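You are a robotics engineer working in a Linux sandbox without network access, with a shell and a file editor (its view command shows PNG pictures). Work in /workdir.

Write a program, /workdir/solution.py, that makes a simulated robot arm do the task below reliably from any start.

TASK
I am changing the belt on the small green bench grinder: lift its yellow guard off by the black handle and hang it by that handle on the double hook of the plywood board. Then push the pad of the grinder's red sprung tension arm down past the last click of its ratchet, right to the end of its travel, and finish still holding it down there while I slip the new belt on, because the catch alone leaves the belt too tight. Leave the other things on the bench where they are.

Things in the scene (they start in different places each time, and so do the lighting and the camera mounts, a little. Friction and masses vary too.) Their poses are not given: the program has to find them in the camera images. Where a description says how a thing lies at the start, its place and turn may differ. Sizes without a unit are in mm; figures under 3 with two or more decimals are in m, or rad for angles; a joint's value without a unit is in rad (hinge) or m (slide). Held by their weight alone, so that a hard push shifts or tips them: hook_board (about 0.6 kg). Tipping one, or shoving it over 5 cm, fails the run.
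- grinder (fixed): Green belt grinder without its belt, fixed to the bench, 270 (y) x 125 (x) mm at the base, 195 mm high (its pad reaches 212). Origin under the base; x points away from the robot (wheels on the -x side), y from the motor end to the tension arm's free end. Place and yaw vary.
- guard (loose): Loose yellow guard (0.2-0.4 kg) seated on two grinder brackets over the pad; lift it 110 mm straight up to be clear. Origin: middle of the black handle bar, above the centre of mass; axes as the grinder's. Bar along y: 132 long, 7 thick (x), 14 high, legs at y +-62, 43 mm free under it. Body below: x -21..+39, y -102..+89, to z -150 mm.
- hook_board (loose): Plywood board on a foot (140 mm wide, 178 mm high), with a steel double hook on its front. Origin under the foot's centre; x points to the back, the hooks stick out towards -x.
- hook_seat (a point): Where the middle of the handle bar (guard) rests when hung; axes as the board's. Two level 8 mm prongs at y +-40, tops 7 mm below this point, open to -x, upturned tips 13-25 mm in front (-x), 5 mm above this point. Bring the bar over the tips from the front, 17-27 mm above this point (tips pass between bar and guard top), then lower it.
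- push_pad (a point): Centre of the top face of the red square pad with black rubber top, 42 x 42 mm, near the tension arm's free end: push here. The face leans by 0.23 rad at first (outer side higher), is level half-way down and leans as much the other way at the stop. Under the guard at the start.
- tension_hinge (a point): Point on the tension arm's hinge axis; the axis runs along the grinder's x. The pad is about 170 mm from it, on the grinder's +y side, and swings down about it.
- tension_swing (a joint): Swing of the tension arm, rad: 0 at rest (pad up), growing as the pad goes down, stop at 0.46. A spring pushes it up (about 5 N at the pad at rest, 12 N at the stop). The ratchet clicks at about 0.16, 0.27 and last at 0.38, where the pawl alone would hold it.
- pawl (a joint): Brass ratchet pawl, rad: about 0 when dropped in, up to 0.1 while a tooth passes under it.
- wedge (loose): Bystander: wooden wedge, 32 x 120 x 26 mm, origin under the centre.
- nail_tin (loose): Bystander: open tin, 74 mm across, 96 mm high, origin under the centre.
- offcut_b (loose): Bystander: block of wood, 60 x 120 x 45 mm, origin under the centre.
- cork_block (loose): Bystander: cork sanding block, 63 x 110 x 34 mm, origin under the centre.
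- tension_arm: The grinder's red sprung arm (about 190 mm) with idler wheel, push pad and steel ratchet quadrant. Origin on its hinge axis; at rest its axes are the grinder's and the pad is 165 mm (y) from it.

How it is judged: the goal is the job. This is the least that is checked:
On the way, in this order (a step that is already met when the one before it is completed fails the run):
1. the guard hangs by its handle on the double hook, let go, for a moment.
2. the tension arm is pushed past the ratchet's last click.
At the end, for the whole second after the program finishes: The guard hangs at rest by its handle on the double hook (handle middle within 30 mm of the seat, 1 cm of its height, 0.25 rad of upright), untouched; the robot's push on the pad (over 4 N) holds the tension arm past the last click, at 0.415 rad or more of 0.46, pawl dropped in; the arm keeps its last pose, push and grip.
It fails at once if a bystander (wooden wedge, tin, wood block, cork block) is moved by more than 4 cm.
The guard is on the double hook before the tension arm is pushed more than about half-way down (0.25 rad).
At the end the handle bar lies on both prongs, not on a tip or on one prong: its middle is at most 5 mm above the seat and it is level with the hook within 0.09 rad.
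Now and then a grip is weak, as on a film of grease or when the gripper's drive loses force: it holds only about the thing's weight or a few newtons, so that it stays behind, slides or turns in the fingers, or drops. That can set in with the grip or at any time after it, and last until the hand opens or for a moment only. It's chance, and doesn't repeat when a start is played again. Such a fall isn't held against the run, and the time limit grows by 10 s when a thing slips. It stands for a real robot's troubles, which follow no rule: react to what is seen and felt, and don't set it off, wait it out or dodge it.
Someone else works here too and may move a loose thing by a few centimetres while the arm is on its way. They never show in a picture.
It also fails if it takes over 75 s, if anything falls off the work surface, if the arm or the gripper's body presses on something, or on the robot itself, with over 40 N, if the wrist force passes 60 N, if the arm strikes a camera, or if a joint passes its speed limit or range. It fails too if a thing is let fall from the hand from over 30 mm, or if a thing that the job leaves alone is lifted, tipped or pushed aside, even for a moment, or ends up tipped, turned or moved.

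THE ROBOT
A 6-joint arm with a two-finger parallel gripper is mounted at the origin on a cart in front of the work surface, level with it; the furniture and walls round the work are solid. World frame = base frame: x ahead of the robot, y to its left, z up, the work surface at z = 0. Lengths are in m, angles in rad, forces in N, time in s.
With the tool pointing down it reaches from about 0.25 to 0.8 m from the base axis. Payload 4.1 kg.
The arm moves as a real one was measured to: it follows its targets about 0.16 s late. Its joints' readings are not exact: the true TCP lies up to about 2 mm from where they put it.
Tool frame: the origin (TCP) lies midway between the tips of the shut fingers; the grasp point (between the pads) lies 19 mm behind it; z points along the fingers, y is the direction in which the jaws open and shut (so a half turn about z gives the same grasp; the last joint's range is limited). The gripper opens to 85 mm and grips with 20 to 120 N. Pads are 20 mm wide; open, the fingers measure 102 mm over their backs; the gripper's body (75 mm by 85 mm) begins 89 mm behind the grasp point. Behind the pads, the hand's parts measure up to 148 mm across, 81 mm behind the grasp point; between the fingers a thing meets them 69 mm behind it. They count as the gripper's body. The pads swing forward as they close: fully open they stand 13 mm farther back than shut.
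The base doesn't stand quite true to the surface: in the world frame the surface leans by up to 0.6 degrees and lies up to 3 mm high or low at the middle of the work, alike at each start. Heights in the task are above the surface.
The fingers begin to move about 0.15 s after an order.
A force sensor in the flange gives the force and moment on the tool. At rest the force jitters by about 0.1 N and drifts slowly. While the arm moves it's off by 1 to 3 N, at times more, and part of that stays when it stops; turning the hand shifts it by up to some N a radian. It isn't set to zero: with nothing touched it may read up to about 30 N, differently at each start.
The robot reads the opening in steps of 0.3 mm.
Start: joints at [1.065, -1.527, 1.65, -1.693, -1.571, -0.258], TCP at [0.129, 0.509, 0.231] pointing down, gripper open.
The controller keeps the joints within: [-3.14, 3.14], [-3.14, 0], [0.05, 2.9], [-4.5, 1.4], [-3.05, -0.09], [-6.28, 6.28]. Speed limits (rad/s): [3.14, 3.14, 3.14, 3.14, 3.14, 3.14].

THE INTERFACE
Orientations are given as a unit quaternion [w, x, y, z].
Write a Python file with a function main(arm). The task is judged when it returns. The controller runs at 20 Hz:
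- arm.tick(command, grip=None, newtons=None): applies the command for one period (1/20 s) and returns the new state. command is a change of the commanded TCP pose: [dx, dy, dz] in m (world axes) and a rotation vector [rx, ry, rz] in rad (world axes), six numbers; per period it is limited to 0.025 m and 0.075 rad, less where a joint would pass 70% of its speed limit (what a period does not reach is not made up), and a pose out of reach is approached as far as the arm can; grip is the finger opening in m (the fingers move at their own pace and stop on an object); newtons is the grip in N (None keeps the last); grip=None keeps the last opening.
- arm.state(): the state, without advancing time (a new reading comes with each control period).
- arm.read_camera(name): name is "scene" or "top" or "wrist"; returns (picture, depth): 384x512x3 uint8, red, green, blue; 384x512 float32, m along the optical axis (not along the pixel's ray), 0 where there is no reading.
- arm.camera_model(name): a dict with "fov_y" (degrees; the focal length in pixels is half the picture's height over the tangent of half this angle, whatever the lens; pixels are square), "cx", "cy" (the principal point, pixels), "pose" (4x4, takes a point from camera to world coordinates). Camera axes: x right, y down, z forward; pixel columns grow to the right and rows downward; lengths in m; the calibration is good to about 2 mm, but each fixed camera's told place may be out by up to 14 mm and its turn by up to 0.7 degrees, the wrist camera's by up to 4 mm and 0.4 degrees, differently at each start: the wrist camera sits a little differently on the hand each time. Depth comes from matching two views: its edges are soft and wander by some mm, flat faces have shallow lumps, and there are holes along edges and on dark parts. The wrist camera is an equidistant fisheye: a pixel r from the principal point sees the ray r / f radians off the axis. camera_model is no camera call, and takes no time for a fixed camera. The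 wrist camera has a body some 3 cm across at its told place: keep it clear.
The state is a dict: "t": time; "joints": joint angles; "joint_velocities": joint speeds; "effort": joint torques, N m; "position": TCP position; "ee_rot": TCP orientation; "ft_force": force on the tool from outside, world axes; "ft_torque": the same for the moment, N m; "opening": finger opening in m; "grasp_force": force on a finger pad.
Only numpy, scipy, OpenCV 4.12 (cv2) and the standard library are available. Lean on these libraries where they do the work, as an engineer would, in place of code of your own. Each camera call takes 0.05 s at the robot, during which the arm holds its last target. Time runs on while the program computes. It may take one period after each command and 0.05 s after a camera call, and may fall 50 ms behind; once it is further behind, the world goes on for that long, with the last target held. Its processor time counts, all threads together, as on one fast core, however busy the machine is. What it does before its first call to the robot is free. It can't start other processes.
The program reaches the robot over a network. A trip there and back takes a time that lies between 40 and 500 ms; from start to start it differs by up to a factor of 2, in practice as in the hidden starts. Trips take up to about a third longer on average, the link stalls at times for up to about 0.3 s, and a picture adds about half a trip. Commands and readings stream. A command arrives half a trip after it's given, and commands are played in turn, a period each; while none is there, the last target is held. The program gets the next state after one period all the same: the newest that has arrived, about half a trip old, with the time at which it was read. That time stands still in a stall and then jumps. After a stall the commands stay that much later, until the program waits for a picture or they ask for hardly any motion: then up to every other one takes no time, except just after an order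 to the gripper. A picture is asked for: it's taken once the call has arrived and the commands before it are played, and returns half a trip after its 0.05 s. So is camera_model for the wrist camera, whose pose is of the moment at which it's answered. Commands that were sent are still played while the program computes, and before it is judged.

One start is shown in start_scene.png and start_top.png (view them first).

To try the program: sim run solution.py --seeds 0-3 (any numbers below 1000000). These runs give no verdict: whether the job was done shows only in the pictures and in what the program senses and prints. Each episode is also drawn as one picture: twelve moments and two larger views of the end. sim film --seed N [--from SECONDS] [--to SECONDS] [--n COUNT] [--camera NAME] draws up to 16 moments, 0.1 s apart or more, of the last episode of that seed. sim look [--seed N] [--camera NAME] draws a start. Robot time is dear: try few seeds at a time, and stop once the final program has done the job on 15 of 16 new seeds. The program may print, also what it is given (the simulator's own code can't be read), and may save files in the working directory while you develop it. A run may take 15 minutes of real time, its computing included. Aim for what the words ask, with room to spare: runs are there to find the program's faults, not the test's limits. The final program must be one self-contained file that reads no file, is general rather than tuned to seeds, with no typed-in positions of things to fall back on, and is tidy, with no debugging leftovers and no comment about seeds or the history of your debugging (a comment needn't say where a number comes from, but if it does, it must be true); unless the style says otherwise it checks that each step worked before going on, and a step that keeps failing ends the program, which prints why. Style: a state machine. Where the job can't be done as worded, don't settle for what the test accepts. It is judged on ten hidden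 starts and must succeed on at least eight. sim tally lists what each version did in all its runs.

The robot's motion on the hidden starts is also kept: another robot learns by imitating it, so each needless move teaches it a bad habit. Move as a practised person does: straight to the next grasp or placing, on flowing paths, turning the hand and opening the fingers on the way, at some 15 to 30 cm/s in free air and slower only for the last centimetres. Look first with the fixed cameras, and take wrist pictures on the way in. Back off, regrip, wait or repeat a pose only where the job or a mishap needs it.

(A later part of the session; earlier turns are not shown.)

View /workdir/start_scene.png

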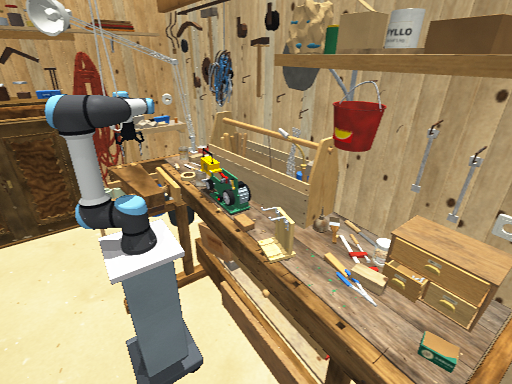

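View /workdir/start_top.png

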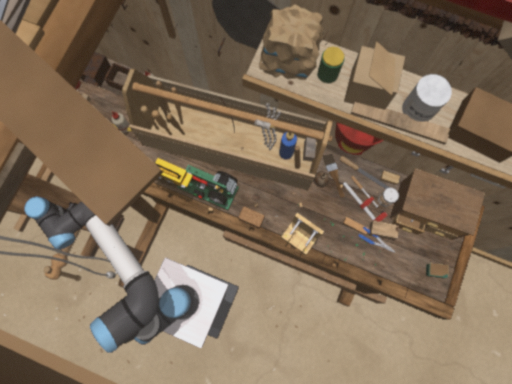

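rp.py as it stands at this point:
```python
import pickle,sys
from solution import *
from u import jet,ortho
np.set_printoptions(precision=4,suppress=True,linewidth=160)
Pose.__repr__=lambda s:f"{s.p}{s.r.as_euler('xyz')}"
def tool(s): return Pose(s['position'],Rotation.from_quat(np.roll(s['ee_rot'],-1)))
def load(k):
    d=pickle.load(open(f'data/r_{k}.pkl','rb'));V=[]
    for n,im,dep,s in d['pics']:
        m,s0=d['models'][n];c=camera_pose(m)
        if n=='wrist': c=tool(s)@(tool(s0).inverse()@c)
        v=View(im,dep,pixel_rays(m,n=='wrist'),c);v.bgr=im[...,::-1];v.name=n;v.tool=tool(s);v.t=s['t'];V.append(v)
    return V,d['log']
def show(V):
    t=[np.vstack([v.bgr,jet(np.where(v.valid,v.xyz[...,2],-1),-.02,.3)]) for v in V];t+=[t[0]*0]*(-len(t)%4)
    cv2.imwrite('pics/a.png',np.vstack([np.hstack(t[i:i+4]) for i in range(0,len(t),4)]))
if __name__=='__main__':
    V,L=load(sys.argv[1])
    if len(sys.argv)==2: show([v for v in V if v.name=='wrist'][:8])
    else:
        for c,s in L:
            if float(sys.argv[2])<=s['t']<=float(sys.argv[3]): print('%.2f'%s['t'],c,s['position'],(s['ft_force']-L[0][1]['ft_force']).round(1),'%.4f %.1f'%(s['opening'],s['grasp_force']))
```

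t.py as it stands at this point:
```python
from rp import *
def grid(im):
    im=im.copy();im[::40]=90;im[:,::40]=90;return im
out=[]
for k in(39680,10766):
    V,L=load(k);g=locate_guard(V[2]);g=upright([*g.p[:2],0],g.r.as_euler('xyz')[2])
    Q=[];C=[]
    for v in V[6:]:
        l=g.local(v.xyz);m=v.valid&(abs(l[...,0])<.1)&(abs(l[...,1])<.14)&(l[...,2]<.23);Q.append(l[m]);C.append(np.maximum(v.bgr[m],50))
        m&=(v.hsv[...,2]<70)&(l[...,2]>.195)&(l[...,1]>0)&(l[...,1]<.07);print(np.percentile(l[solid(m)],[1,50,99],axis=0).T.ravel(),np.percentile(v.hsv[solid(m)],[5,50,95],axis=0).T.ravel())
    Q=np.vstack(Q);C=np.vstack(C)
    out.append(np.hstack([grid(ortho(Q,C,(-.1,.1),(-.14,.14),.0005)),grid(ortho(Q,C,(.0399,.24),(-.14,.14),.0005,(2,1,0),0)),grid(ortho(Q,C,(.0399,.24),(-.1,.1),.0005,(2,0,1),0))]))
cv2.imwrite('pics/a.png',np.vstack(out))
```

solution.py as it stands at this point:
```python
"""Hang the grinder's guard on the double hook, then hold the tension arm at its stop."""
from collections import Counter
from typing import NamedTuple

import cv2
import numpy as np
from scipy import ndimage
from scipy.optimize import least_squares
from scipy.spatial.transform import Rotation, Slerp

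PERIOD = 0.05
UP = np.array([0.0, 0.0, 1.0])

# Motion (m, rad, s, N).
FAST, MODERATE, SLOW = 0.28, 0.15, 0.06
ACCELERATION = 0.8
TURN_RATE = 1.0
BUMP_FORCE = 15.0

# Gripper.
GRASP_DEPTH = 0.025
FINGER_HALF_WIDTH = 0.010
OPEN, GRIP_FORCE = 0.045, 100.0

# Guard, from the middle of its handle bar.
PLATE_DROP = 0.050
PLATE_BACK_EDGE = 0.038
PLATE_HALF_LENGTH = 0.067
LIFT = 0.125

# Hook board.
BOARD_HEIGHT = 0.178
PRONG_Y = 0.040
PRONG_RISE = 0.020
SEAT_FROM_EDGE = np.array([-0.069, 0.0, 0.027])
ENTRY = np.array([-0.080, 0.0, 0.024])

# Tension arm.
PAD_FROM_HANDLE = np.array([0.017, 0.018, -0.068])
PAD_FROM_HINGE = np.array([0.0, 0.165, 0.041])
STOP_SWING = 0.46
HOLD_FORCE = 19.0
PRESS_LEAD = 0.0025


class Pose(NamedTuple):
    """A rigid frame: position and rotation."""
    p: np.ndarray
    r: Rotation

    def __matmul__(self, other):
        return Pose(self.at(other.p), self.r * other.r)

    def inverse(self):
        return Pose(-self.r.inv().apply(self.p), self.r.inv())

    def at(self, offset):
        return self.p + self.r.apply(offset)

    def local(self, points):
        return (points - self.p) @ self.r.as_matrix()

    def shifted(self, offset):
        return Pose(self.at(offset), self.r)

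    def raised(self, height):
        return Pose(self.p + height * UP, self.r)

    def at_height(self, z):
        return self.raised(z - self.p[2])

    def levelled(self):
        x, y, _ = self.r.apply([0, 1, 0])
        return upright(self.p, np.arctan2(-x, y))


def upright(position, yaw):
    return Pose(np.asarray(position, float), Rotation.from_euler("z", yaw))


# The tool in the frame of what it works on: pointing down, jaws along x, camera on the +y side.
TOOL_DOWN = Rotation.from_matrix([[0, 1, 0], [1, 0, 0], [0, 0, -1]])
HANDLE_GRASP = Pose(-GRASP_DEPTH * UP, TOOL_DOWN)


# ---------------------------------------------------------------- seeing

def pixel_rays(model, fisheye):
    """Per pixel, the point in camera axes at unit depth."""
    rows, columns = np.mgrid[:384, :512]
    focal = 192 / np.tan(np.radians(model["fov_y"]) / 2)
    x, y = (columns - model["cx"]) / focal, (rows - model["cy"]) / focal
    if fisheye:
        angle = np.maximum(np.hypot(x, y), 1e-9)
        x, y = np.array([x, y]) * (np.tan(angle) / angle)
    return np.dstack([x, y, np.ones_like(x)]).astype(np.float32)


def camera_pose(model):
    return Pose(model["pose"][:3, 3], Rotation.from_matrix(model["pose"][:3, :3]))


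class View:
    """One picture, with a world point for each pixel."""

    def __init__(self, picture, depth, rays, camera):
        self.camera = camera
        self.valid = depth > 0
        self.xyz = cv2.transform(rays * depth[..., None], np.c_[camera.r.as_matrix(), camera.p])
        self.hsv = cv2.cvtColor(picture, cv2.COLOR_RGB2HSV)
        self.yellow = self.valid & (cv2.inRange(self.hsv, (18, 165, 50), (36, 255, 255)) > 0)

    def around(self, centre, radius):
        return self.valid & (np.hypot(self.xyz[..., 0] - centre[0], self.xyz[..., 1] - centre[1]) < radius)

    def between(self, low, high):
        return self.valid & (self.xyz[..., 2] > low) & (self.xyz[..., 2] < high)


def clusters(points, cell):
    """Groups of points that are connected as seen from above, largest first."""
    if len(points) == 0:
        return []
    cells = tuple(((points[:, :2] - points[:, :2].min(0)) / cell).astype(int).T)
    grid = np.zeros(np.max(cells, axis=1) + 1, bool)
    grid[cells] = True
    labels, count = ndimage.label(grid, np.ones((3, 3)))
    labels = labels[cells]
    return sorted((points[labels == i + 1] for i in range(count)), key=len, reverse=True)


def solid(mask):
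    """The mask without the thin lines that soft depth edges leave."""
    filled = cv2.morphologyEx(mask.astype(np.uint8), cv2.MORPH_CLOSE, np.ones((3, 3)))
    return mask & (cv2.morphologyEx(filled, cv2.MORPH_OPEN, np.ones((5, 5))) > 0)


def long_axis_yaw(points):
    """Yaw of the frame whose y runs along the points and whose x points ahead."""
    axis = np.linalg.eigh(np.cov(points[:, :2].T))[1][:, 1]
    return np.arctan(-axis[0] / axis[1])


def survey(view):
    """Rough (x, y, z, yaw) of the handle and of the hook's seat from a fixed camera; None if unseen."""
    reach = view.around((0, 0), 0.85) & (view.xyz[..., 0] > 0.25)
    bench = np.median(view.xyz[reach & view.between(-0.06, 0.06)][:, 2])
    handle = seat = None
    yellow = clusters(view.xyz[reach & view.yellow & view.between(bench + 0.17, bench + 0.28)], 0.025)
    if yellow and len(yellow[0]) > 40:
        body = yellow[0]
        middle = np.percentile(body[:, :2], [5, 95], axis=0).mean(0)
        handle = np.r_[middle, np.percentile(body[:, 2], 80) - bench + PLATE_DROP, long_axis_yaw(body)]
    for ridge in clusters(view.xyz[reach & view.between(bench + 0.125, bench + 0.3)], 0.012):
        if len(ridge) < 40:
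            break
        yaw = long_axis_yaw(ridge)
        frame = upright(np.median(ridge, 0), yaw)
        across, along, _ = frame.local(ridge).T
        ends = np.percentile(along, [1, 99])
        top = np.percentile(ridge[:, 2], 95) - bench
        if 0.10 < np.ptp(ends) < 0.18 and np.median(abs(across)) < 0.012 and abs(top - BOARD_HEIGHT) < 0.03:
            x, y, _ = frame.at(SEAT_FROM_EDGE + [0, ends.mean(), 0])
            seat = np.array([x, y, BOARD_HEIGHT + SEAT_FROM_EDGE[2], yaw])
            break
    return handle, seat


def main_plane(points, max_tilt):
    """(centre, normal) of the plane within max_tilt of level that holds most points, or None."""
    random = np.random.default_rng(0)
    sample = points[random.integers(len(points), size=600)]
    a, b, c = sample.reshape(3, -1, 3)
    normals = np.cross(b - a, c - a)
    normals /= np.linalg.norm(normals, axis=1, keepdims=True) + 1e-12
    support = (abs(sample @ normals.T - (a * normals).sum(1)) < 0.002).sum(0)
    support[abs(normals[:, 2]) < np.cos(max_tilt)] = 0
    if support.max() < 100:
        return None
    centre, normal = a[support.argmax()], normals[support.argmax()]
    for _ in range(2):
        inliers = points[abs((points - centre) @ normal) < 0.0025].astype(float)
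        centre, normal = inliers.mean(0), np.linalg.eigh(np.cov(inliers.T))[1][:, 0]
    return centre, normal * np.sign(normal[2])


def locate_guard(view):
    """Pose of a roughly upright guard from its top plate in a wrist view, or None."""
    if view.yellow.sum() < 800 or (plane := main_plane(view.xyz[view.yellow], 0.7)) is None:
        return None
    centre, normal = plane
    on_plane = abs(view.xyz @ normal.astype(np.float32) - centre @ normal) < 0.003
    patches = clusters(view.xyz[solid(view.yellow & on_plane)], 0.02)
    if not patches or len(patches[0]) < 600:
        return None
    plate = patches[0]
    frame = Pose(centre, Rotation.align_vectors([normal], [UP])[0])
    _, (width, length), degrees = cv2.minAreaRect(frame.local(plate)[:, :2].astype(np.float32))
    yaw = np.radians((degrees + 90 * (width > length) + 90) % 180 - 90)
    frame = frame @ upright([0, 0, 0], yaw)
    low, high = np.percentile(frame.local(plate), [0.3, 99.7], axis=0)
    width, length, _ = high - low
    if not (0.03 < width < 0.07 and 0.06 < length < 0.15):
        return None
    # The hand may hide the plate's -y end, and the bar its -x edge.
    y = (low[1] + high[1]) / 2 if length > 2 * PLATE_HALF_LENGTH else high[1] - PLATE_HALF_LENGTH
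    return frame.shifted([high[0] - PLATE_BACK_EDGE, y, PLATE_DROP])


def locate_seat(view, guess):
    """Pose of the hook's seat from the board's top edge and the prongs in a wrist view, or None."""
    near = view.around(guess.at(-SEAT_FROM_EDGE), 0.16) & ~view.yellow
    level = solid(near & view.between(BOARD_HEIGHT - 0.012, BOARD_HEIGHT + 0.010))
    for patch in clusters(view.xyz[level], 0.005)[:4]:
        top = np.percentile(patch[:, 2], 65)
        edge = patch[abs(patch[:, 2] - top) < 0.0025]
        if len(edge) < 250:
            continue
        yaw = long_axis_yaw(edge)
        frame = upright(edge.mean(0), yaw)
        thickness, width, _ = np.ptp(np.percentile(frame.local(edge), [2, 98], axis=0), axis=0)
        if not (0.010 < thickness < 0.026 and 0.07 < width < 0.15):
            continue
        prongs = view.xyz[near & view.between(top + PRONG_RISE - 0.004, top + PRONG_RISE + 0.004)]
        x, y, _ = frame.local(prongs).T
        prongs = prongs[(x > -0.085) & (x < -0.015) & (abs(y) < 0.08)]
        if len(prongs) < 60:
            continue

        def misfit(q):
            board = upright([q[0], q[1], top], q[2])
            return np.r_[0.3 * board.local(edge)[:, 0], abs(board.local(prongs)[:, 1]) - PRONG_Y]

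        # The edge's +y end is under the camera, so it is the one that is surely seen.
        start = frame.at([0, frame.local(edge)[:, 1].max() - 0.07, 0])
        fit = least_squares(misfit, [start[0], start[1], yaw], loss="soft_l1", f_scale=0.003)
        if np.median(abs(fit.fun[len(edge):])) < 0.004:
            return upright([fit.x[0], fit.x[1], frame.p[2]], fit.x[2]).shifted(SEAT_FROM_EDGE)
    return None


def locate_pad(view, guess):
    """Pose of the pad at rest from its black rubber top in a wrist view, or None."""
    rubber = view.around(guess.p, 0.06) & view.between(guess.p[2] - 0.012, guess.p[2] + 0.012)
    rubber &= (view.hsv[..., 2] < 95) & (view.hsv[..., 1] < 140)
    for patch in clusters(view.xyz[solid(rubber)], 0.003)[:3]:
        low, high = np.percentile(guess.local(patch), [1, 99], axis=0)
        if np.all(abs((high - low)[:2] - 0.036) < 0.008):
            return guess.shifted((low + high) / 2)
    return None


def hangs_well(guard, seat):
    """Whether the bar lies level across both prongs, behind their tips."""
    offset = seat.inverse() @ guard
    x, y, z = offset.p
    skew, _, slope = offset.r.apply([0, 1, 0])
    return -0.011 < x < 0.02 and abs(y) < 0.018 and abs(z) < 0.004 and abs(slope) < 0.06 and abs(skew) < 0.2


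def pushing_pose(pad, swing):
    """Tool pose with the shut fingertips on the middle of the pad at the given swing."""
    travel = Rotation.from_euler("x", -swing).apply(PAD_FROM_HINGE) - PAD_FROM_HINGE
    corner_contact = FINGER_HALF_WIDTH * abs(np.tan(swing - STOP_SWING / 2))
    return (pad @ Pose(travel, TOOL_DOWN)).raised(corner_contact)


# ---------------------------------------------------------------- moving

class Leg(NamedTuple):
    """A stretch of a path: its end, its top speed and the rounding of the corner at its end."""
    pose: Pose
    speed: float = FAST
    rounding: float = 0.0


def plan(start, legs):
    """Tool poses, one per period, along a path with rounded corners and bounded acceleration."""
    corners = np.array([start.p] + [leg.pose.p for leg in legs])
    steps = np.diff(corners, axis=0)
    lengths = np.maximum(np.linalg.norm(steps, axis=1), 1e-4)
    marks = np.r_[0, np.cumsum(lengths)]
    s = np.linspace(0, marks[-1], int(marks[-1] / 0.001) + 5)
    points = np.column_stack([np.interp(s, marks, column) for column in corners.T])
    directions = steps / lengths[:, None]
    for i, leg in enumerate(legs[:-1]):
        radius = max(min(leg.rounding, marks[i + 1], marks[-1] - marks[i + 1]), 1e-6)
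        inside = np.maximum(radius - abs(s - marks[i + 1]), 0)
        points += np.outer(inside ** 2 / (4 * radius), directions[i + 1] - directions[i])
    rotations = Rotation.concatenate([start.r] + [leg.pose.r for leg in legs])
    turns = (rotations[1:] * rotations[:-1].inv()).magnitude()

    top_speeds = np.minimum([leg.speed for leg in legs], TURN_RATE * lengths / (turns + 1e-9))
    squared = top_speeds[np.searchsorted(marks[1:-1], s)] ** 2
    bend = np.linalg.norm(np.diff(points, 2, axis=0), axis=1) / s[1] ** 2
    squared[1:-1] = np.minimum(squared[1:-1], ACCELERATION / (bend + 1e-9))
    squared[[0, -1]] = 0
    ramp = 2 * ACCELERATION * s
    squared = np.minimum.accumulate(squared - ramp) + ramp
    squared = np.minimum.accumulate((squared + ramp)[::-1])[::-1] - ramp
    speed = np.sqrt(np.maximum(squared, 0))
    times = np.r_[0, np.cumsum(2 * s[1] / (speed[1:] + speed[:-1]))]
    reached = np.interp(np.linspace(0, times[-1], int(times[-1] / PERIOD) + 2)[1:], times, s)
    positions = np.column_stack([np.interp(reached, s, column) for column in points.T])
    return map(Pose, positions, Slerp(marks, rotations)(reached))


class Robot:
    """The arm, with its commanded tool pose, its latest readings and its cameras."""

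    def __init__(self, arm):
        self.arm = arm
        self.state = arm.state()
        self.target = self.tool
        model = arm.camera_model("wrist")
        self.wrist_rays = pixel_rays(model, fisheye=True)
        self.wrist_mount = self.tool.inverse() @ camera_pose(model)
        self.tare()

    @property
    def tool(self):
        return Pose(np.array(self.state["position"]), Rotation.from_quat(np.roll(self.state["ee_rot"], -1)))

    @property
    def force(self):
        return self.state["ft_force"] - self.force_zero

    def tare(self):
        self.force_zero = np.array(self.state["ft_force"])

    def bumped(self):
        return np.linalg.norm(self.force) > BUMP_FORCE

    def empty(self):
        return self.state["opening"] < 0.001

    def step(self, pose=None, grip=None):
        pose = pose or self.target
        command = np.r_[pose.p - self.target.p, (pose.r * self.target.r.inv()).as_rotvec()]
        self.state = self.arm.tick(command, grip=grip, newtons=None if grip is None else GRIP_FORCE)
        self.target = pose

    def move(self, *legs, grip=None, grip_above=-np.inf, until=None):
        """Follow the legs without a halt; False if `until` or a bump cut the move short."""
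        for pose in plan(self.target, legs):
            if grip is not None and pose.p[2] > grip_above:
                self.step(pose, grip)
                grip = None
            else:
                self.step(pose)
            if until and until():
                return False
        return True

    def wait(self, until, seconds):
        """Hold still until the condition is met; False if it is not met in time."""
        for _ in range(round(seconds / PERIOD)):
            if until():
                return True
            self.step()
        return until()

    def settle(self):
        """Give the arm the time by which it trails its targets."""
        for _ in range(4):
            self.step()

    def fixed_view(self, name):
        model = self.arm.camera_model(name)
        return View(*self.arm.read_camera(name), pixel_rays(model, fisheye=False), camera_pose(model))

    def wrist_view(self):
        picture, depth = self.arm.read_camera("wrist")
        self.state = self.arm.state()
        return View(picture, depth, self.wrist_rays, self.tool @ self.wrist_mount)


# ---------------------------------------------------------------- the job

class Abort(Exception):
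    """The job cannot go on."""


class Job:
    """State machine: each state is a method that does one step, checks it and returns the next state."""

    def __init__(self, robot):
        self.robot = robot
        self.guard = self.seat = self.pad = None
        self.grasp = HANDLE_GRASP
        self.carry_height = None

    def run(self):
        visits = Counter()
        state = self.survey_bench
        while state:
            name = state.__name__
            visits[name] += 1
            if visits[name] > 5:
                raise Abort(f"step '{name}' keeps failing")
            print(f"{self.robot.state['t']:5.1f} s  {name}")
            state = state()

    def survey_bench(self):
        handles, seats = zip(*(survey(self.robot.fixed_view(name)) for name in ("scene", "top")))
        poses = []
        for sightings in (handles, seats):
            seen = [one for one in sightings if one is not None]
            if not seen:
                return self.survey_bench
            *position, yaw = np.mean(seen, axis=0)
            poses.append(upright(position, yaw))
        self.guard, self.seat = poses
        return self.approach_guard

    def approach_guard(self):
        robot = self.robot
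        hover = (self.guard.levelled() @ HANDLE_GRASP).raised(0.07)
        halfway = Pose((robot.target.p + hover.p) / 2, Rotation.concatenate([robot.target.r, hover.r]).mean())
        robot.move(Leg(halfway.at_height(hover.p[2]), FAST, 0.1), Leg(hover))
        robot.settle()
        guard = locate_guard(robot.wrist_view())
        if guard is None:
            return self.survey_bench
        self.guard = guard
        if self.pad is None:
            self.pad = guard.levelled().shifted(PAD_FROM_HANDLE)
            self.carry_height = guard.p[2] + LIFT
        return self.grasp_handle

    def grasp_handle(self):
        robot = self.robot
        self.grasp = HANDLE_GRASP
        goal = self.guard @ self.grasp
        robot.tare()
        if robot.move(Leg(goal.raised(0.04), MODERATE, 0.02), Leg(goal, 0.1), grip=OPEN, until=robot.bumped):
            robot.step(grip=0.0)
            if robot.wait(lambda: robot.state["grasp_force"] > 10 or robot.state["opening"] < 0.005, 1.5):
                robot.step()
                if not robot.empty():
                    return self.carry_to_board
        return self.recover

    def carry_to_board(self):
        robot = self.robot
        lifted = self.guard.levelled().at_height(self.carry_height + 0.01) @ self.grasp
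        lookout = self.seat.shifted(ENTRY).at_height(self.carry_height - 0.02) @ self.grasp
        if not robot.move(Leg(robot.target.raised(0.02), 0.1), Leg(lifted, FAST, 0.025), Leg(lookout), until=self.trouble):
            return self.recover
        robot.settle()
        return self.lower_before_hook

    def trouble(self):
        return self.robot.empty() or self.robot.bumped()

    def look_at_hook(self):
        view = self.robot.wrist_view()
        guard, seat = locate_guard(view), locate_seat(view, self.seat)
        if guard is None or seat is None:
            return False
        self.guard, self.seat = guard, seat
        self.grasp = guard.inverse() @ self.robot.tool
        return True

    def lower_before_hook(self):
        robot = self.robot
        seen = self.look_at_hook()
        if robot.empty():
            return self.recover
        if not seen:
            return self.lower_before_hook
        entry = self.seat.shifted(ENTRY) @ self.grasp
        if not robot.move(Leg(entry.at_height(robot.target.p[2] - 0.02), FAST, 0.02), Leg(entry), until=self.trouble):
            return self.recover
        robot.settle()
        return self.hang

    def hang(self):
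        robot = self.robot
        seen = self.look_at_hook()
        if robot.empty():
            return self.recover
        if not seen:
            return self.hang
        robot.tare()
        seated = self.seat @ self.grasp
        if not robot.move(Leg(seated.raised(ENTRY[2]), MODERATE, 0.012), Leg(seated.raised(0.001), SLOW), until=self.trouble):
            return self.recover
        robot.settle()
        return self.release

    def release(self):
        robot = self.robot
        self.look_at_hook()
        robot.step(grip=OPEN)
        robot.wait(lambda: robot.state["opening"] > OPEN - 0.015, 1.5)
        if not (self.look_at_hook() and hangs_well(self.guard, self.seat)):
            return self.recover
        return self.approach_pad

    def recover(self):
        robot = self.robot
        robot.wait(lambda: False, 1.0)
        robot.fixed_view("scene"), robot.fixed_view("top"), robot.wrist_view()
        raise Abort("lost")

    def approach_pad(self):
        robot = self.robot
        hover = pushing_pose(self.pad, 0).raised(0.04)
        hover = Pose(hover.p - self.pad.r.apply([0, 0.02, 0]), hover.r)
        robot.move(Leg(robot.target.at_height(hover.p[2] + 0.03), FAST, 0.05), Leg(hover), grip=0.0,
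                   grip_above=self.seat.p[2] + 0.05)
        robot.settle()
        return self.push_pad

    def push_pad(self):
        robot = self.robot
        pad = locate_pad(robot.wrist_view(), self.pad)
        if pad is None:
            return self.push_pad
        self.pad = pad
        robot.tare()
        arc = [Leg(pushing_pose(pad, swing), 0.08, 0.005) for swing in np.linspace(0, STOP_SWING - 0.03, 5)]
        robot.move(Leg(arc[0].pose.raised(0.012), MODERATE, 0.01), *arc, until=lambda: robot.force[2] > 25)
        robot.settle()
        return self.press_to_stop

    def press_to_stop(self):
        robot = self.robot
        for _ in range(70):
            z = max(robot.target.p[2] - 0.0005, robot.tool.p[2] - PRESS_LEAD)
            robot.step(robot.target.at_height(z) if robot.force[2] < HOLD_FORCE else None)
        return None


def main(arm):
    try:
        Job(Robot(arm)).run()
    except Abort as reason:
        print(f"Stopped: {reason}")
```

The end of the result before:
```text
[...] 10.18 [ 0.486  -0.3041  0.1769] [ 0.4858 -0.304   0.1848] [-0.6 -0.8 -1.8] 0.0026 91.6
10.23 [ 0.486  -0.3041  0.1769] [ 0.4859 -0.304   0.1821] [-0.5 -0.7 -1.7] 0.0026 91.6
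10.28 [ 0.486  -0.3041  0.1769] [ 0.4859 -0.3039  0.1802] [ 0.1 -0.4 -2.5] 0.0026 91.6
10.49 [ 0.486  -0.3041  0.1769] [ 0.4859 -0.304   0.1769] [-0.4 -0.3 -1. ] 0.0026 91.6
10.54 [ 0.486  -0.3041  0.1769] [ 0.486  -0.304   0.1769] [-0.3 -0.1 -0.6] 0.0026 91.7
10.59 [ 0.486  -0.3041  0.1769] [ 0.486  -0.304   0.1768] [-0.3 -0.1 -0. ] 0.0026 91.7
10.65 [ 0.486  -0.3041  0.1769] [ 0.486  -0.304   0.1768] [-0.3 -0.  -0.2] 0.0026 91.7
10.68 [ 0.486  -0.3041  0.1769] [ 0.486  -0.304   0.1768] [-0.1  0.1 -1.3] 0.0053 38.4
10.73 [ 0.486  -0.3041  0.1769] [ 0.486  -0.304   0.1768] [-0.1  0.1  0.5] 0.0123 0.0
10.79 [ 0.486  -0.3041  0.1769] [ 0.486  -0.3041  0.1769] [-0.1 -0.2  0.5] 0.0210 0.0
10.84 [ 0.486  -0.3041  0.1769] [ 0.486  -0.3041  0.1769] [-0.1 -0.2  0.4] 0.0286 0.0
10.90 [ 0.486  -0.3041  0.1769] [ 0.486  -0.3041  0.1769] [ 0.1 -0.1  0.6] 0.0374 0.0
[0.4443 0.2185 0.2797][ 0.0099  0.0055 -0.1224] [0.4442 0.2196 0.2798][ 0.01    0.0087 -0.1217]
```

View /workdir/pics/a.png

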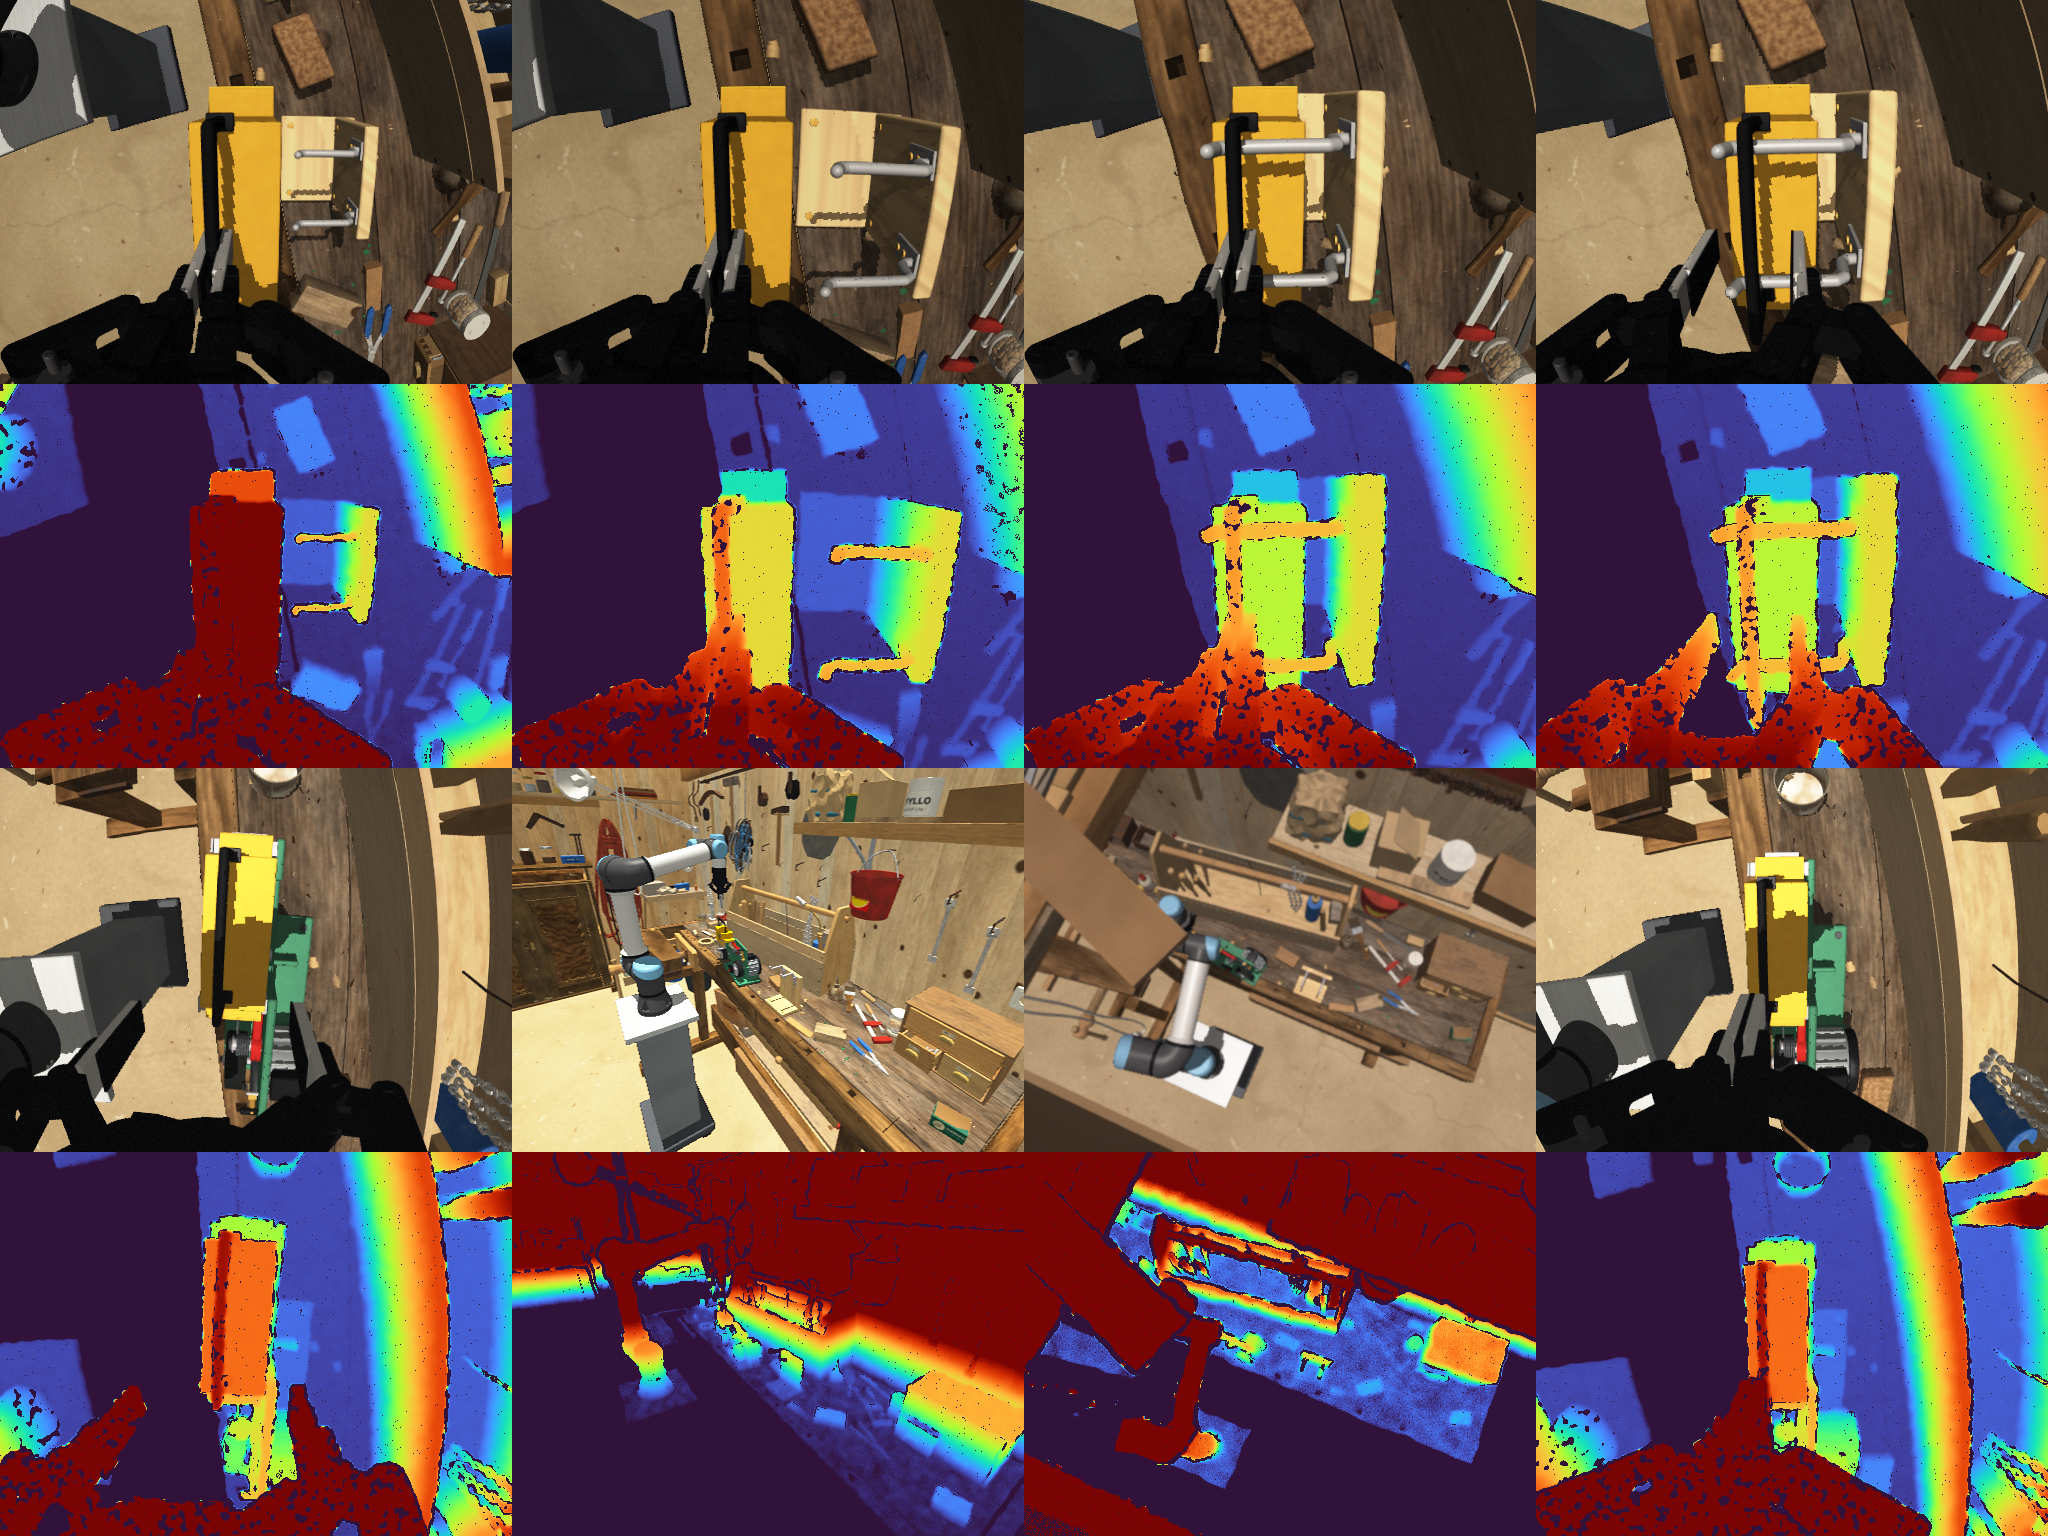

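```bash
cd /workdir; python3 - <<'E'
s=open('solution.py').read()
def sub(a,b,new):
    global s
    i=s.index(a);j=s.index(b,i) if b else len(s)
    s=s[:i]+new+s[j:]
sub('"""Hang','from collections','''"""Hang the grinder's guard on the double hook, then hold the tension arm at its stop.

The fixed cameras give rough places, wrist pictures the exact poses, and the force sensor
finds the end of the tension arm's travel. Units are m, rad, s and N.
"""
''')
sub('PERIOD =','class Pose','''PERIOD = 0.05
UP = np.array([0.0, 0.0, 1.0])
MAX_ATTEMPTS = 5

# Motion.
FAST, MODERATE, CAREFUL, SLOW = 0.28, 0.15, 0.09, 0.05
ACCELERATION = 0.8
TURN_RATE = 1.0
BUMP_FORCE = 15.0

# Gripper.
OPEN = 0.045
GRIP_FORCE = 100.0
WEAK_GRIP = 0.75 * GRIP_FORCE
GRASP_DEPTH = 0.025                                 # fingertips below the middle of the bar
FINGER_HALF_WIDTH = 0.010

# Guard, measured from the middle of its handle bar; the plate is its flat yellow top.
PLATE_DROP = 0.050
PLATE_BACK_EDGE = 0.038
PLATE_HALF_LENGTH = 0.067
LIFT = 0.135

# Hook board, measured from the middle of its top edge.
BOARD_HEIGHT = 0.178
BOARD_HALF_WIDTH = 0.070
PRONG_Y = 0.040
PRONG_RISE = 0.020
SEAT_FROM_EDGE = np.array([-0.069, 0.0, 0.027])

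# Places of the bar on its way onto the hook, measured from the seat.
PASSING_HEIGHT = 0.024
ENTRY = np.array([-0.080, 0.0, PASSING_HEIGHT])     # the whole guard is in front of the tips
BEFORE_TIPS = np.array([-0.040, 0.0, PASSING_HEIGHT])

# Tension arm.
PAD_FROM_HANDLE = np.array([0.017, 0.018, -0.068])
PAD_FROM_HINGE = np.array([0.0, 0.165, 0.050])
STOP_SWING = 0.46
STOP_FORCE = 5.0                                    # the rise over the spring's force that shows the stop
HOLD_FORCE = 8.0                                    # the final push, over the spring's force
PRESS_LEAD = 0.0028                                 # the target's lead over the tool, which bounds the push
ARM_STIFFNESS = 13000.0


''')
sub('    def levelled','    def levelled','')
sub('        self.camera = camera\n','        self.valid','')
sub('def survey','def main_plane','''def work_area(view):
    """Mask of what a fixed view shows within reach ahead, and the bench's height in that view."""
    reach = view.around((0, 0), 0.85) & (view.xyz[..., 0] > 0.25)
    return reach, np.median(view.xyz[reach & view.between(-0.06, 0.06)][:, 2])


def spot_guard(view, lowest):
    """Rough (x, y, z, yaw) of the handle from a fixed view's yellow above `lowest`, or None."""
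    reach, bench = work_area(view)
    yellow = clusters(view.xyz[reach & view.yellow & view.between(bench + lowest, bench + 0.28)], 0.025)
    if not yellow or len(yellow[0]) < 60:
        return None
    body = yellow[0]
    middle = np.percentile(body[:, :2], [5, 95], axis=0).mean(0)
    green = cv2.inRange(view.hsv, (55, 70, 30), (90, 255, 255)) > 0
    grinder = view.xyz[green & view.around(middle, 0.32) & view.between(bench + 0.08, bench + 0.22)]
    yaw = long_axis_yaw(grinder if len(grinder) > 60 else body)
    return np.r_[middle, np.percentile(body[:, 2], 70) - bench + PLATE_DROP, yaw]


def spot_seat(view):
    """Rough (x, y, z, yaw) of the seat from a fixed view, where the board is a lone thin ridge, or None."""
    reach, bench = work_area(view)
    for ridge in clusters(view.xyz[reach & view.between(bench + 0.125, bench + 0.3)], 0.010):
        if len(ridge) < 50:
            break
        centre = np.median(ridge, 0)
        dx, dy = cv2.fitLine(ridge[:, :2] * 1000, cv2.DIST_L1, 0, 0.01, 0.01).ravel()[:2]
        yaw = np.arctan2(-dx * np.sign(dy), abs(dy))
        frame = upright(centre, yaw)
        across, along, _ = frame.local(ridge).T
        ends = np.percentile(along, [1, 99])
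        top = np.percentile(ridge[:, 2], 95) - bench
        thin = np.median(abs(across)) < 0.012
        if thin and 0.10 < np.ptp(ends) < 0.18 and abs(top - BOARD_HEIGHT) < 0.03 and abs(yaw) < 0.9:
            x, y, _ = frame.at(SEAT_FROM_EDGE + [0, ends.mean(), 0])
            return np.array([x, y, BOARD_HEIGHT + SEAT_FROM_EDGE[2], yaw])
    return None


def merge(sightings):
    """The mean pose of the rough sightings that agree with the first one, or None if there are none."""
    seen = [one for one in sightings if one is not None]
    if not seen:
        return None
    *position, yaw = np.mean([one for one in seen if np.linalg.norm((one - seen[0])[:2]) < 0.1], axis=0)
    return upright(position, yaw)


''')
sub('    frame = frame @ upright([0, 0, 0], yaw)','def locate_seat','''    frame = frame @ upright([0, 0, 0], yaw)

    # The bar may hide the plate's -x edge and the hand its -y end, so the other two edges count.
    local = frame.local(plate)
    strips = np.array_split(local[np.argsort(local[:, 1])], 16)
    back_edge = np.array([strip[strip[:, 0].argmax()] for strip in strips])
    frame = frame @ upright([0, 0, 0], -theilslopes(back_edge[:, 0], back_edge[:, 1])[0])
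    low, high = np.percentile(frame.local(plate), [0.3, 99.7], axis=0)
    width, length, _ = high - low
    if not (0.03 < width < 0.07 and 0.06 < length < 0.15):
        return None
    y = (low[1] + high[1]) / 2 if length > 2 * PLATE_HALF_LENGTH else high[1] - PLATE_HALF_LENGTH
    guard = frame.shifted([high[0] - PLATE_BACK_EDGE, y, PLATE_DROP])
    on_bar = np.all(abs(guard.local(view.xyz[view.around(guard.p, 0.07)])) < [0.007, 0.066, 0.010], axis=1)
    return guard if on_bar.sum() > 60 else None


''')
s=s.replace("max() - 0.07, 0]","max() - BOARD_HALF_WIDTH, 0]").replace("Rotation, Slerp\n","Rotation, Slerp\nfrom scipy.stats import theilslopes\n")
sub('def hangs_well','def pushing_pose','''def hangs_well(guard, seat, slack=0.0):
    """Whether the bar lies level across both prongs, behind their tips."""
    offset = seat.inverse() @ guard
    x, y, z = offset.p
    skew, _, slope = offset.r.apply([0, 1, 0])
    placed = -0.008 - slack < x < 0.016 + slack and abs(y) < 0.017 + slack and abs(z) < 0.0035
    return placed and abs(slope) < 0.06 and abs(skew) < 0.2


''')
sub('    def move(','    def wait(','''    def move(self, *legs, grip=None, grip_above=-np.inf, until=None, force_limit=BUMP_FORCE):
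        """Follow the legs without a halt; False if `until` or a bump cut the move short.

        The fingers get their order on the way, once the tool is higher than grip_above.
        """
        force_limit = max(force_limit, np.linalg.norm(self.force) + 5)
        for pose in plan(self.target, legs):
            if grip is not None and pose.p[2] > grip_above:
                self.step(pose, grip)
                grip = None
            else:
                self.step(pose)
            if np.linalg.norm(self.force) > force_limit:
                self.give_way()
                return False
            if until and until():
                return False
        return True

    def give_way(self):
        """Take the target back at once to where the tool met something."""
        count = int(np.linalg.norm(self.tool.p - self.target.p) / 0.02) + 1
        for position in np.linspace(self.target.p, self.tool.p, count + 1)[1:]:
            self.step(Pose(position, self.target.r))

    def open_fingers(self):
        self.step(grip=OPEN)
        return self.wait(lambda: self.state["opening"] > 0.6 * OPEN, 2.0)

''')
sub('    def bumped','    def step','''    def empty(self):
        return self.state["opening"] < 0.001

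    def grip_weak(self):
        return self.state["grasp_force"] < WEAK_GRIP

''')
s=s.replace('''    def wrist_view(self):
''','''    def fixed_views(self):
        return [self.fixed_view(name) for name in ("top", "scene")]

    def wrist_view(self):
''')
sub('class Job',None,'''class Job:
    """State machine: each state is a method that does one step, checks it and returns the next state."""

    def __init__(self, robot):
        self.robot = robot
        self.guard = self.seat = self.pad = None    # latest known poses
        self.home = None                            # the guard's pose on the grinder
        self.grasp = HANDLE_GRASP                   # the tool in the guard's frame
        self.visits = Counter()

    def run(self):
        state = self.survey_bench
        while state:
            name = state.__name__
            self.visits[name] += 1
            if self.visits[name] > MAX_ATTEMPTS and state != self.sight_hook:
                raise Abort(f"no success after {MAX_ATTEMPTS} tries of '{name}'")
            print(f"{self.robot.state['t']:5.1f} s  {name}")
            state = state()

    # Helpers.

    def lookout(self):
        """Tool pose above the hook's entry, with the guard higher than the board."""
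        return self.seat.shifted(ENTRY).at_height(self.home.p[2] + LIFT - 0.02) @ self.grasp

    def guard_at_hook(self):
        return np.linalg.norm(self.guard.p - self.seat.p) < 0.09

    def over_brackets(self, pose):
        return np.linalg.norm((pose.p - self.home.p)[:2]) < 0.02

    def see_guard_and_seat(self):
        """Update both poses from one wrist picture; returns whether each was seen."""
        view = self.robot.wrist_view()
        guard, seat = locate_guard(view), locate_seat(view, self.seat)
        self.guard, self.seat = guard or self.guard, seat or self.seat
        return guard is not None, seat is not None

    # States: the guard.

    def survey_bench(self):
        views = self.robot.fixed_views()
        self.guard = merge([spot_guard(view, lowest=0.17) for view in reversed(views)])
        self.seat = merge([spot_seat(view) for view in views])
        return self.approach_guard if self.guard and self.seat else self.survey_bench

    def approach_guard(self):
        robot = self.robot
        hover = (self.guard.levelled() @ HANDLE_GRASP).raised(0.075)
        halfway = Pose((robot.target.p + hover.p) / 2, Rotation.concatenate([robot.target.r, hover.r]).mean())
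        via = halfway.at_height(hover.p[2]) if hover.p[2] > robot.target.p[2] else hover.at_height(robot.target.p[2])
        if not robot.move(Leg(via, FAST, 0.1), Leg(hover)):
            raise Abort("the way to the guard is blocked")
        robot.settle()
        guard = locate_guard(robot.wrist_view())
        if guard is None:
            return self.search_for_guard
        self.guard, self.home = guard, self.home or guard
        return self.grasp_handle

    def grasp_handle(self):
        robot = self.robot
        self.grasp = HANDLE_GRASP
        above = self.guard.shifted(0.04 * UP) @ self.grasp
        robot.tare()
        if not robot.move(Leg(above, MODERATE, 0.02), Leg(self.guard @ self.grasp, CAREFUL), grip=OPEN):
            return self.let_go_and_look
        robot.step(grip=0.0)
        shut = robot.wait(lambda: robot.state["opening"] < 0.008, 2.0)
        robot.step()
        if not shut or robot.empty():
            return self.let_go_and_look
        return self.sight_hook if self.guard_at_hook() else self.carry_to_board

    def carry_to_board(self):
        robot = self.robot

        def worth_regripping():
            return robot.grip_weak() and self.over_brackets(robot.target) and self.visits["set_back"] < 2

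        lifted = self.guard.levelled().at_height(self.home.p[2] + LIFT) @ self.grasp
        arrived = robot.move(Leg(robot.target.raised(0.02), CAREFUL), Leg(lifted, FAST, 0.025), Leg(self.lookout()),
                             until=lambda: robot.empty() or worth_regripping())
        robot.settle()
        return self.sight_hook if arrived else self.set_back

    def sight_hook(self):
        """See how the guard sits in the hand and where the hook is now, and go on from there."""
        guard_seen, seat_seen = self.see_guard_and_seat()
        if self.robot.empty():
            return self.let_go_and_look
        if not (guard_seen and seat_seen):
            return self.search_for_hook
        self.grasp = self.guard.inverse() @ self.robot.tool
        if self.guard.p[2] > self.seat.p[2] + 2 * PASSING_HEIGHT:
            return self.lower_before_hook
        return self.release if hangs_well(self.guard, self.seat) else self.hook_on

    def lower_before_hook(self):
        robot = self.robot
        entry = self.seat.shifted(ENTRY) @ self.grasp
        robot.move(Leg(entry.at_height(robot.target.p[2] - 0.02), FAST, 0.02), Leg(entry), until=robot.empty)
        robot.settle()
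        return self.sight_hook

    def hook_on(self):
        robot = self.robot
        x, y, z = self.seat.local(self.guard.p)
        route = []
        if abs(z - PASSING_HEIGHT) > 0.006:
            route.append([x, y, PASSING_HEIGHT])
        if x < BEFORE_TIPS[0]:
            route.append(BEFORE_TIPS)
        elif abs(y) > 0.022:  # a prong is outside the handle's legs
            route += [BEFORE_TIPS + [0, y, 0], BEFORE_TIPS]
        route.append(PASSING_HEIGHT * UP)
        legs = [Leg(self.seat.shifted(place) @ self.grasp, MODERATE, 0.012) for place in route]
        was_weak = robot.grip_weak()
        robot.move(*legs, Leg(self.seat.raised(0.001) @ self.grasp, SLOW),
                   until=lambda: robot.empty() or robot.grip_weak() != was_weak)
        robot.settle()
        return self.sight_hook

    def release(self):
        if not self.robot.open_fingers():
            return self.release
        if all(self.see_guard_and_seat()) and hangs_well(self.guard, self.seat, slack=0.004):
            return self.approach_pad
        return self.let_go_and_look

    # States: mishaps.

    def set_back(self):
        """After a broken-off lift, put a guard that is still in the hand back on its brackets."""
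        robot = self.robot
        guard = locate_guard(robot.wrist_view())
        if robot.empty():
            return self.let_go_and_look
        if guard is None:
            return self.set_back
        self.guard, self.grasp = guard, guard.inverse() @ robot.tool
        if not self.over_brackets(guard):
            return self.carry_to_board
        seated = self.home.raised(0.002) @ self.grasp
        slow_from = seated.raised(min(0.02, (robot.target.p[2] - seated.p[2]) / 2))
        robot.move(Leg(slow_from, MODERATE, 0.01), Leg(seated, SLOW), until=robot.empty)
        robot.settle()
        self.guard = self.home
        return self.let_go_and_look

    def let_go_and_look(self):
        """Open the hand and see where the guard has come to rest."""
        self.robot.open_fingers()
        guard_seen, seat_seen = self.see_guard_and_seat()
        if not guard_seen:
            return self.search_for_guard
        if seat_seen and hangs_well(self.guard, self.seat, slack=0.004):
            return self.approach_pad
        under_hand = np.linalg.norm(self.guard.p - self.robot.tool.p) < 0.12
        return self.grasp_handle if under_hand else self.approach_guard

    def search_for_guard(self):
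        robot = self.robot
        if self.visits["search_for_guard"] > 2:
            raise Abort("the guard does not stand with its handle up, so it cannot be picked up")
        if self.home:
            robot.move(Leg(robot.target.at_height(self.home.p[2] + 0.08)))
        self.guard = merge([spot_guard(view, lowest=0.0) for view in reversed(robot.fixed_views())])
        if self.guard is None:
            raise Abort("the guard is nowhere to be seen on the bench")
        return self.approach_guard

    def search_for_hook(self):
        """While still high up, ask the fixed cameras again; lower down only a new wrist picture is safe."""
        robot = self.robot
        if robot.target.p[2] > self.lookout().p[2] - 0.04:
            self.seat = merge([spot_seat(view) for view in robot.fixed_views()]) or self.seat
            robot.move(Leg(Pose(self.lookout().p + self.seat.r.apply([-0.02, 0, 0]), self.lookout().r)))
            robot.settle()
        return self.sight_hook

    # States: the tension arm.

    def approach_pad(self):
        robot = self.robot
        self.pad = self.home.levelled().shifted(PAD_FROM_HANDLE)
        hover = pushing_pose(self.pad.shifted([0, -0.02, 0.04]), 0)
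        robot.tare()
        if not robot.move(Leg(robot.target.at_height(hover.p[2] + 0.03), FAST, 0.05), Leg(hover),
                          grip=0.0, grip_above=self.seat.p[2] + 0.05):
            raise Abort("the way to the pad is blocked")
        robot.settle()
        return self.push_pad

    def push_pad(self):
        """Follow the pad's arc until just short of the stop."""
        robot = self.robot
        pad = locate_pad(robot.wrist_view(), self.pad)
        if pad is None and self.visits["push_pad"] == 1:
            return self.push_pad
        self.pad = pad or self.pad
        robot.tare()
        arc = [Leg(pushing_pose(self.pad, swing), CAREFUL, 0.005) for swing in np.linspace(0, STOP_SWING - 0.03, 5)]
        robot.move(Leg(arc[0].pose.raised(0.012), MODERATE, 0.01), *arc, force_limit=30.0)
        robot.wait(lambda: robot.tool.p[2] - robot.target.p[2] < PRESS_LEAD, 1.0)
        return self.press_to_stop if robot.force[2] > 4 else self.approach_pad

    def press_to_stop(self):
        """Creep down until the force climbs well over the spring's."""
        robot = self.robot
        self.spring_force = min(robot.force[2], 14.0)
        stop_height = pushing_pose(self.pad, STOP_SWING).p[2]
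        for _ in range(round(8 / PERIOD)):
            height = robot.tool.p[2]
            if robot.force[2] > self.spring_force + STOP_FORCE and height < stop_height + 0.008:
                return self.hold
            if height < stop_height - 0.012:
                break
            lead = height - robot.target.p[2]
            robot.step(robot.target.raised(-np.clip(PRESS_LEAD - lead, 0, 0.0005)))
        return self.approach_pad

    def hold(self):
        """Trim the push to a firm, steady hold against the stop."""
        robot = self.robot
        for _ in range(round(0.6 / PERIOD)):
            excess = robot.force[2] - self.spring_force - HOLD_FORCE
            robot.step(robot.target.raised(0.08 * excess / ARM_STIFFNESS))
        if robot.force[2] < self.spring_force + STOP_FORCE:
            return self.press_to_stop
        print(f"Done: guard on the hook, tension arm held at its stop with {robot.force[2]:.0f} N.")
        return None


def main(arm):
    try:
        Job(Robot(arm)).run()
    except Abort as reason:
        print(f"Stopped: {reason}.")
''')
s=s.replace("        self.visits = Counter()\n","        self.spring_force = None                    # at the pad, just short of the stop\n        self.visits = Counter()\n")
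s=s.replace('''        above = self.guard.shifted(0.04 * UP) @ self.grasp
        robot.tare()
        if not robot.move(Leg(above, MODERATE, 0.02), Leg(self.guard @ self.grasp, CAREFUL), grip=OPEN):
''','''        legs = [Leg(self.guard @ self.grasp, CAREFUL)]
        astride_bar = np.all(abs(self.guard.local(robot.target.p)) < [0.015, 0.02, 0.04])
        if not astride_bar:
            legs.insert(0, Leg(self.guard.shifted(0.04 * UP) @ self.grasp, MODERATE, 0.02))
        robot.tare()
        if not robot.move(*legs, grip=OPEN):
''')
open('solution.py','w').write(s)
E
cat >> rec.py <<'E'
E
python3 - <<'E'
s=open('/workdir/rec.py').read();s=s[:s.index('_lk=')]+'''_lk=Job.see_guard_and_seat
def _l(s,*a):
    ok=_lk(s,*a);r=s.seat.inverse()@s.guard;g=s.guard.inverse()@s.robot.tool
    print('      ',ok,'hand',(g.p*1e3).round(0),'rel',(r.p*1e3).round(1),r.r.as_rotvec().round(2),s.robot.force.round(0),round(s.robot.state['grasp_force']));return ok
Job.see_guard_and_seat=_l
_h=Job.hold
def hold(s):
    r=_h(s);print('       stop-pred %.1f'%(1e3*(s.robot.tool.p[2]-pushing_pose(s.pad,STOP_SWING).p[2])),'z %.4f'%s.robot.tool.p[2],s.robot.force.round(1),'pad',s.home.levelled().local(s.pad.p));return r
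Job.hold=hold
'''
open('/workdir/rec.py','w').write(s)
E
cat > t.py <<'E'
from rp import *;import glob,time
for f in sorted(glob.glob('data/r_*')):
    k=f[7:-4];V,L=load(k);g=locate_guard(V[2]);G=np.r_[g.p,g.r.as_euler('xyz')[2]]
    s0=merge([spot_seat(v) for v in V[:2]]);S=None
    for v in V[3:]:
        if v.name=='wrist' and (s:=locate_seat(v,s0)): S=np.r_[s.p,s.r.as_euler('xyz')[2]];break
    e=lambda a,b: None if a is None or b is None else ((a-b)*[1e3,1e3,1e3,100]).round().astype(int)
    t=time.time();h=locate_guard(V[3]);locate_seat(V[3],s0);t=time.time()-t
    print(k,*[e(spot_guard(v,.17),G) for v in V[:2]],'|',*[e(spot_seat(v),S) for v in V[:2]],'%.2f'%t,[round(float((q.inverse()@v.tool).r.as_euler('xyz')[2]),3) for v in V[3:6] if (q:=locate_guard(v))], *[e(spot_guard(v,0),G) for v in V[:2]])
E
python3 t.py
```

```text
10766 [18 -5 -3  0] [  3   1   2 -10] | [  2 -11   4   9] [-13  24   4   6] 0.02 [1.564, 1.566, 1.569] [17  0 -4  0] [  2   1   2 -10]
16556 [  3 -21  -1   2] [ 13 -21  -4  -2] | [-11 -12   5   6] [-8 -5  5 -4] 0.02 [1.573, 1.574, 1.569] [  3 -16  -2   2] [ 12 -19  -4  -2]
2979 [5 7 4 1] [ 25 -47  -5  12] | [-10  18   4   0] [ 7  8  4 -5] 0.02 [1.583, 1.578, 1.573] [ 4 14  3  1] [ 27 -46  -5  12]
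35643 [ -1 -10  -8   1] [  3 -40  -3   2] | None None 0.00 [1.565] [ 0  1 -8  1] [  3 -41  -4   2]
39680 [ 14 -16   3  -3] [ 18 -19   6  -6] | None [ 0 -4  4 -2] 0.02 [1.568, 1.56, 1.561] [14 -7  2 -3] [ 18 -17   4  -6]
89531 [ -6 -10  -1   2] [-1 -8  1 -5] | [-16  -2   7   2] [-18  -1   7  -5] 0.02 [1.567, 1.57, 1.569] [-6 -9 -2  2] [-1 -7  0 -5]
```

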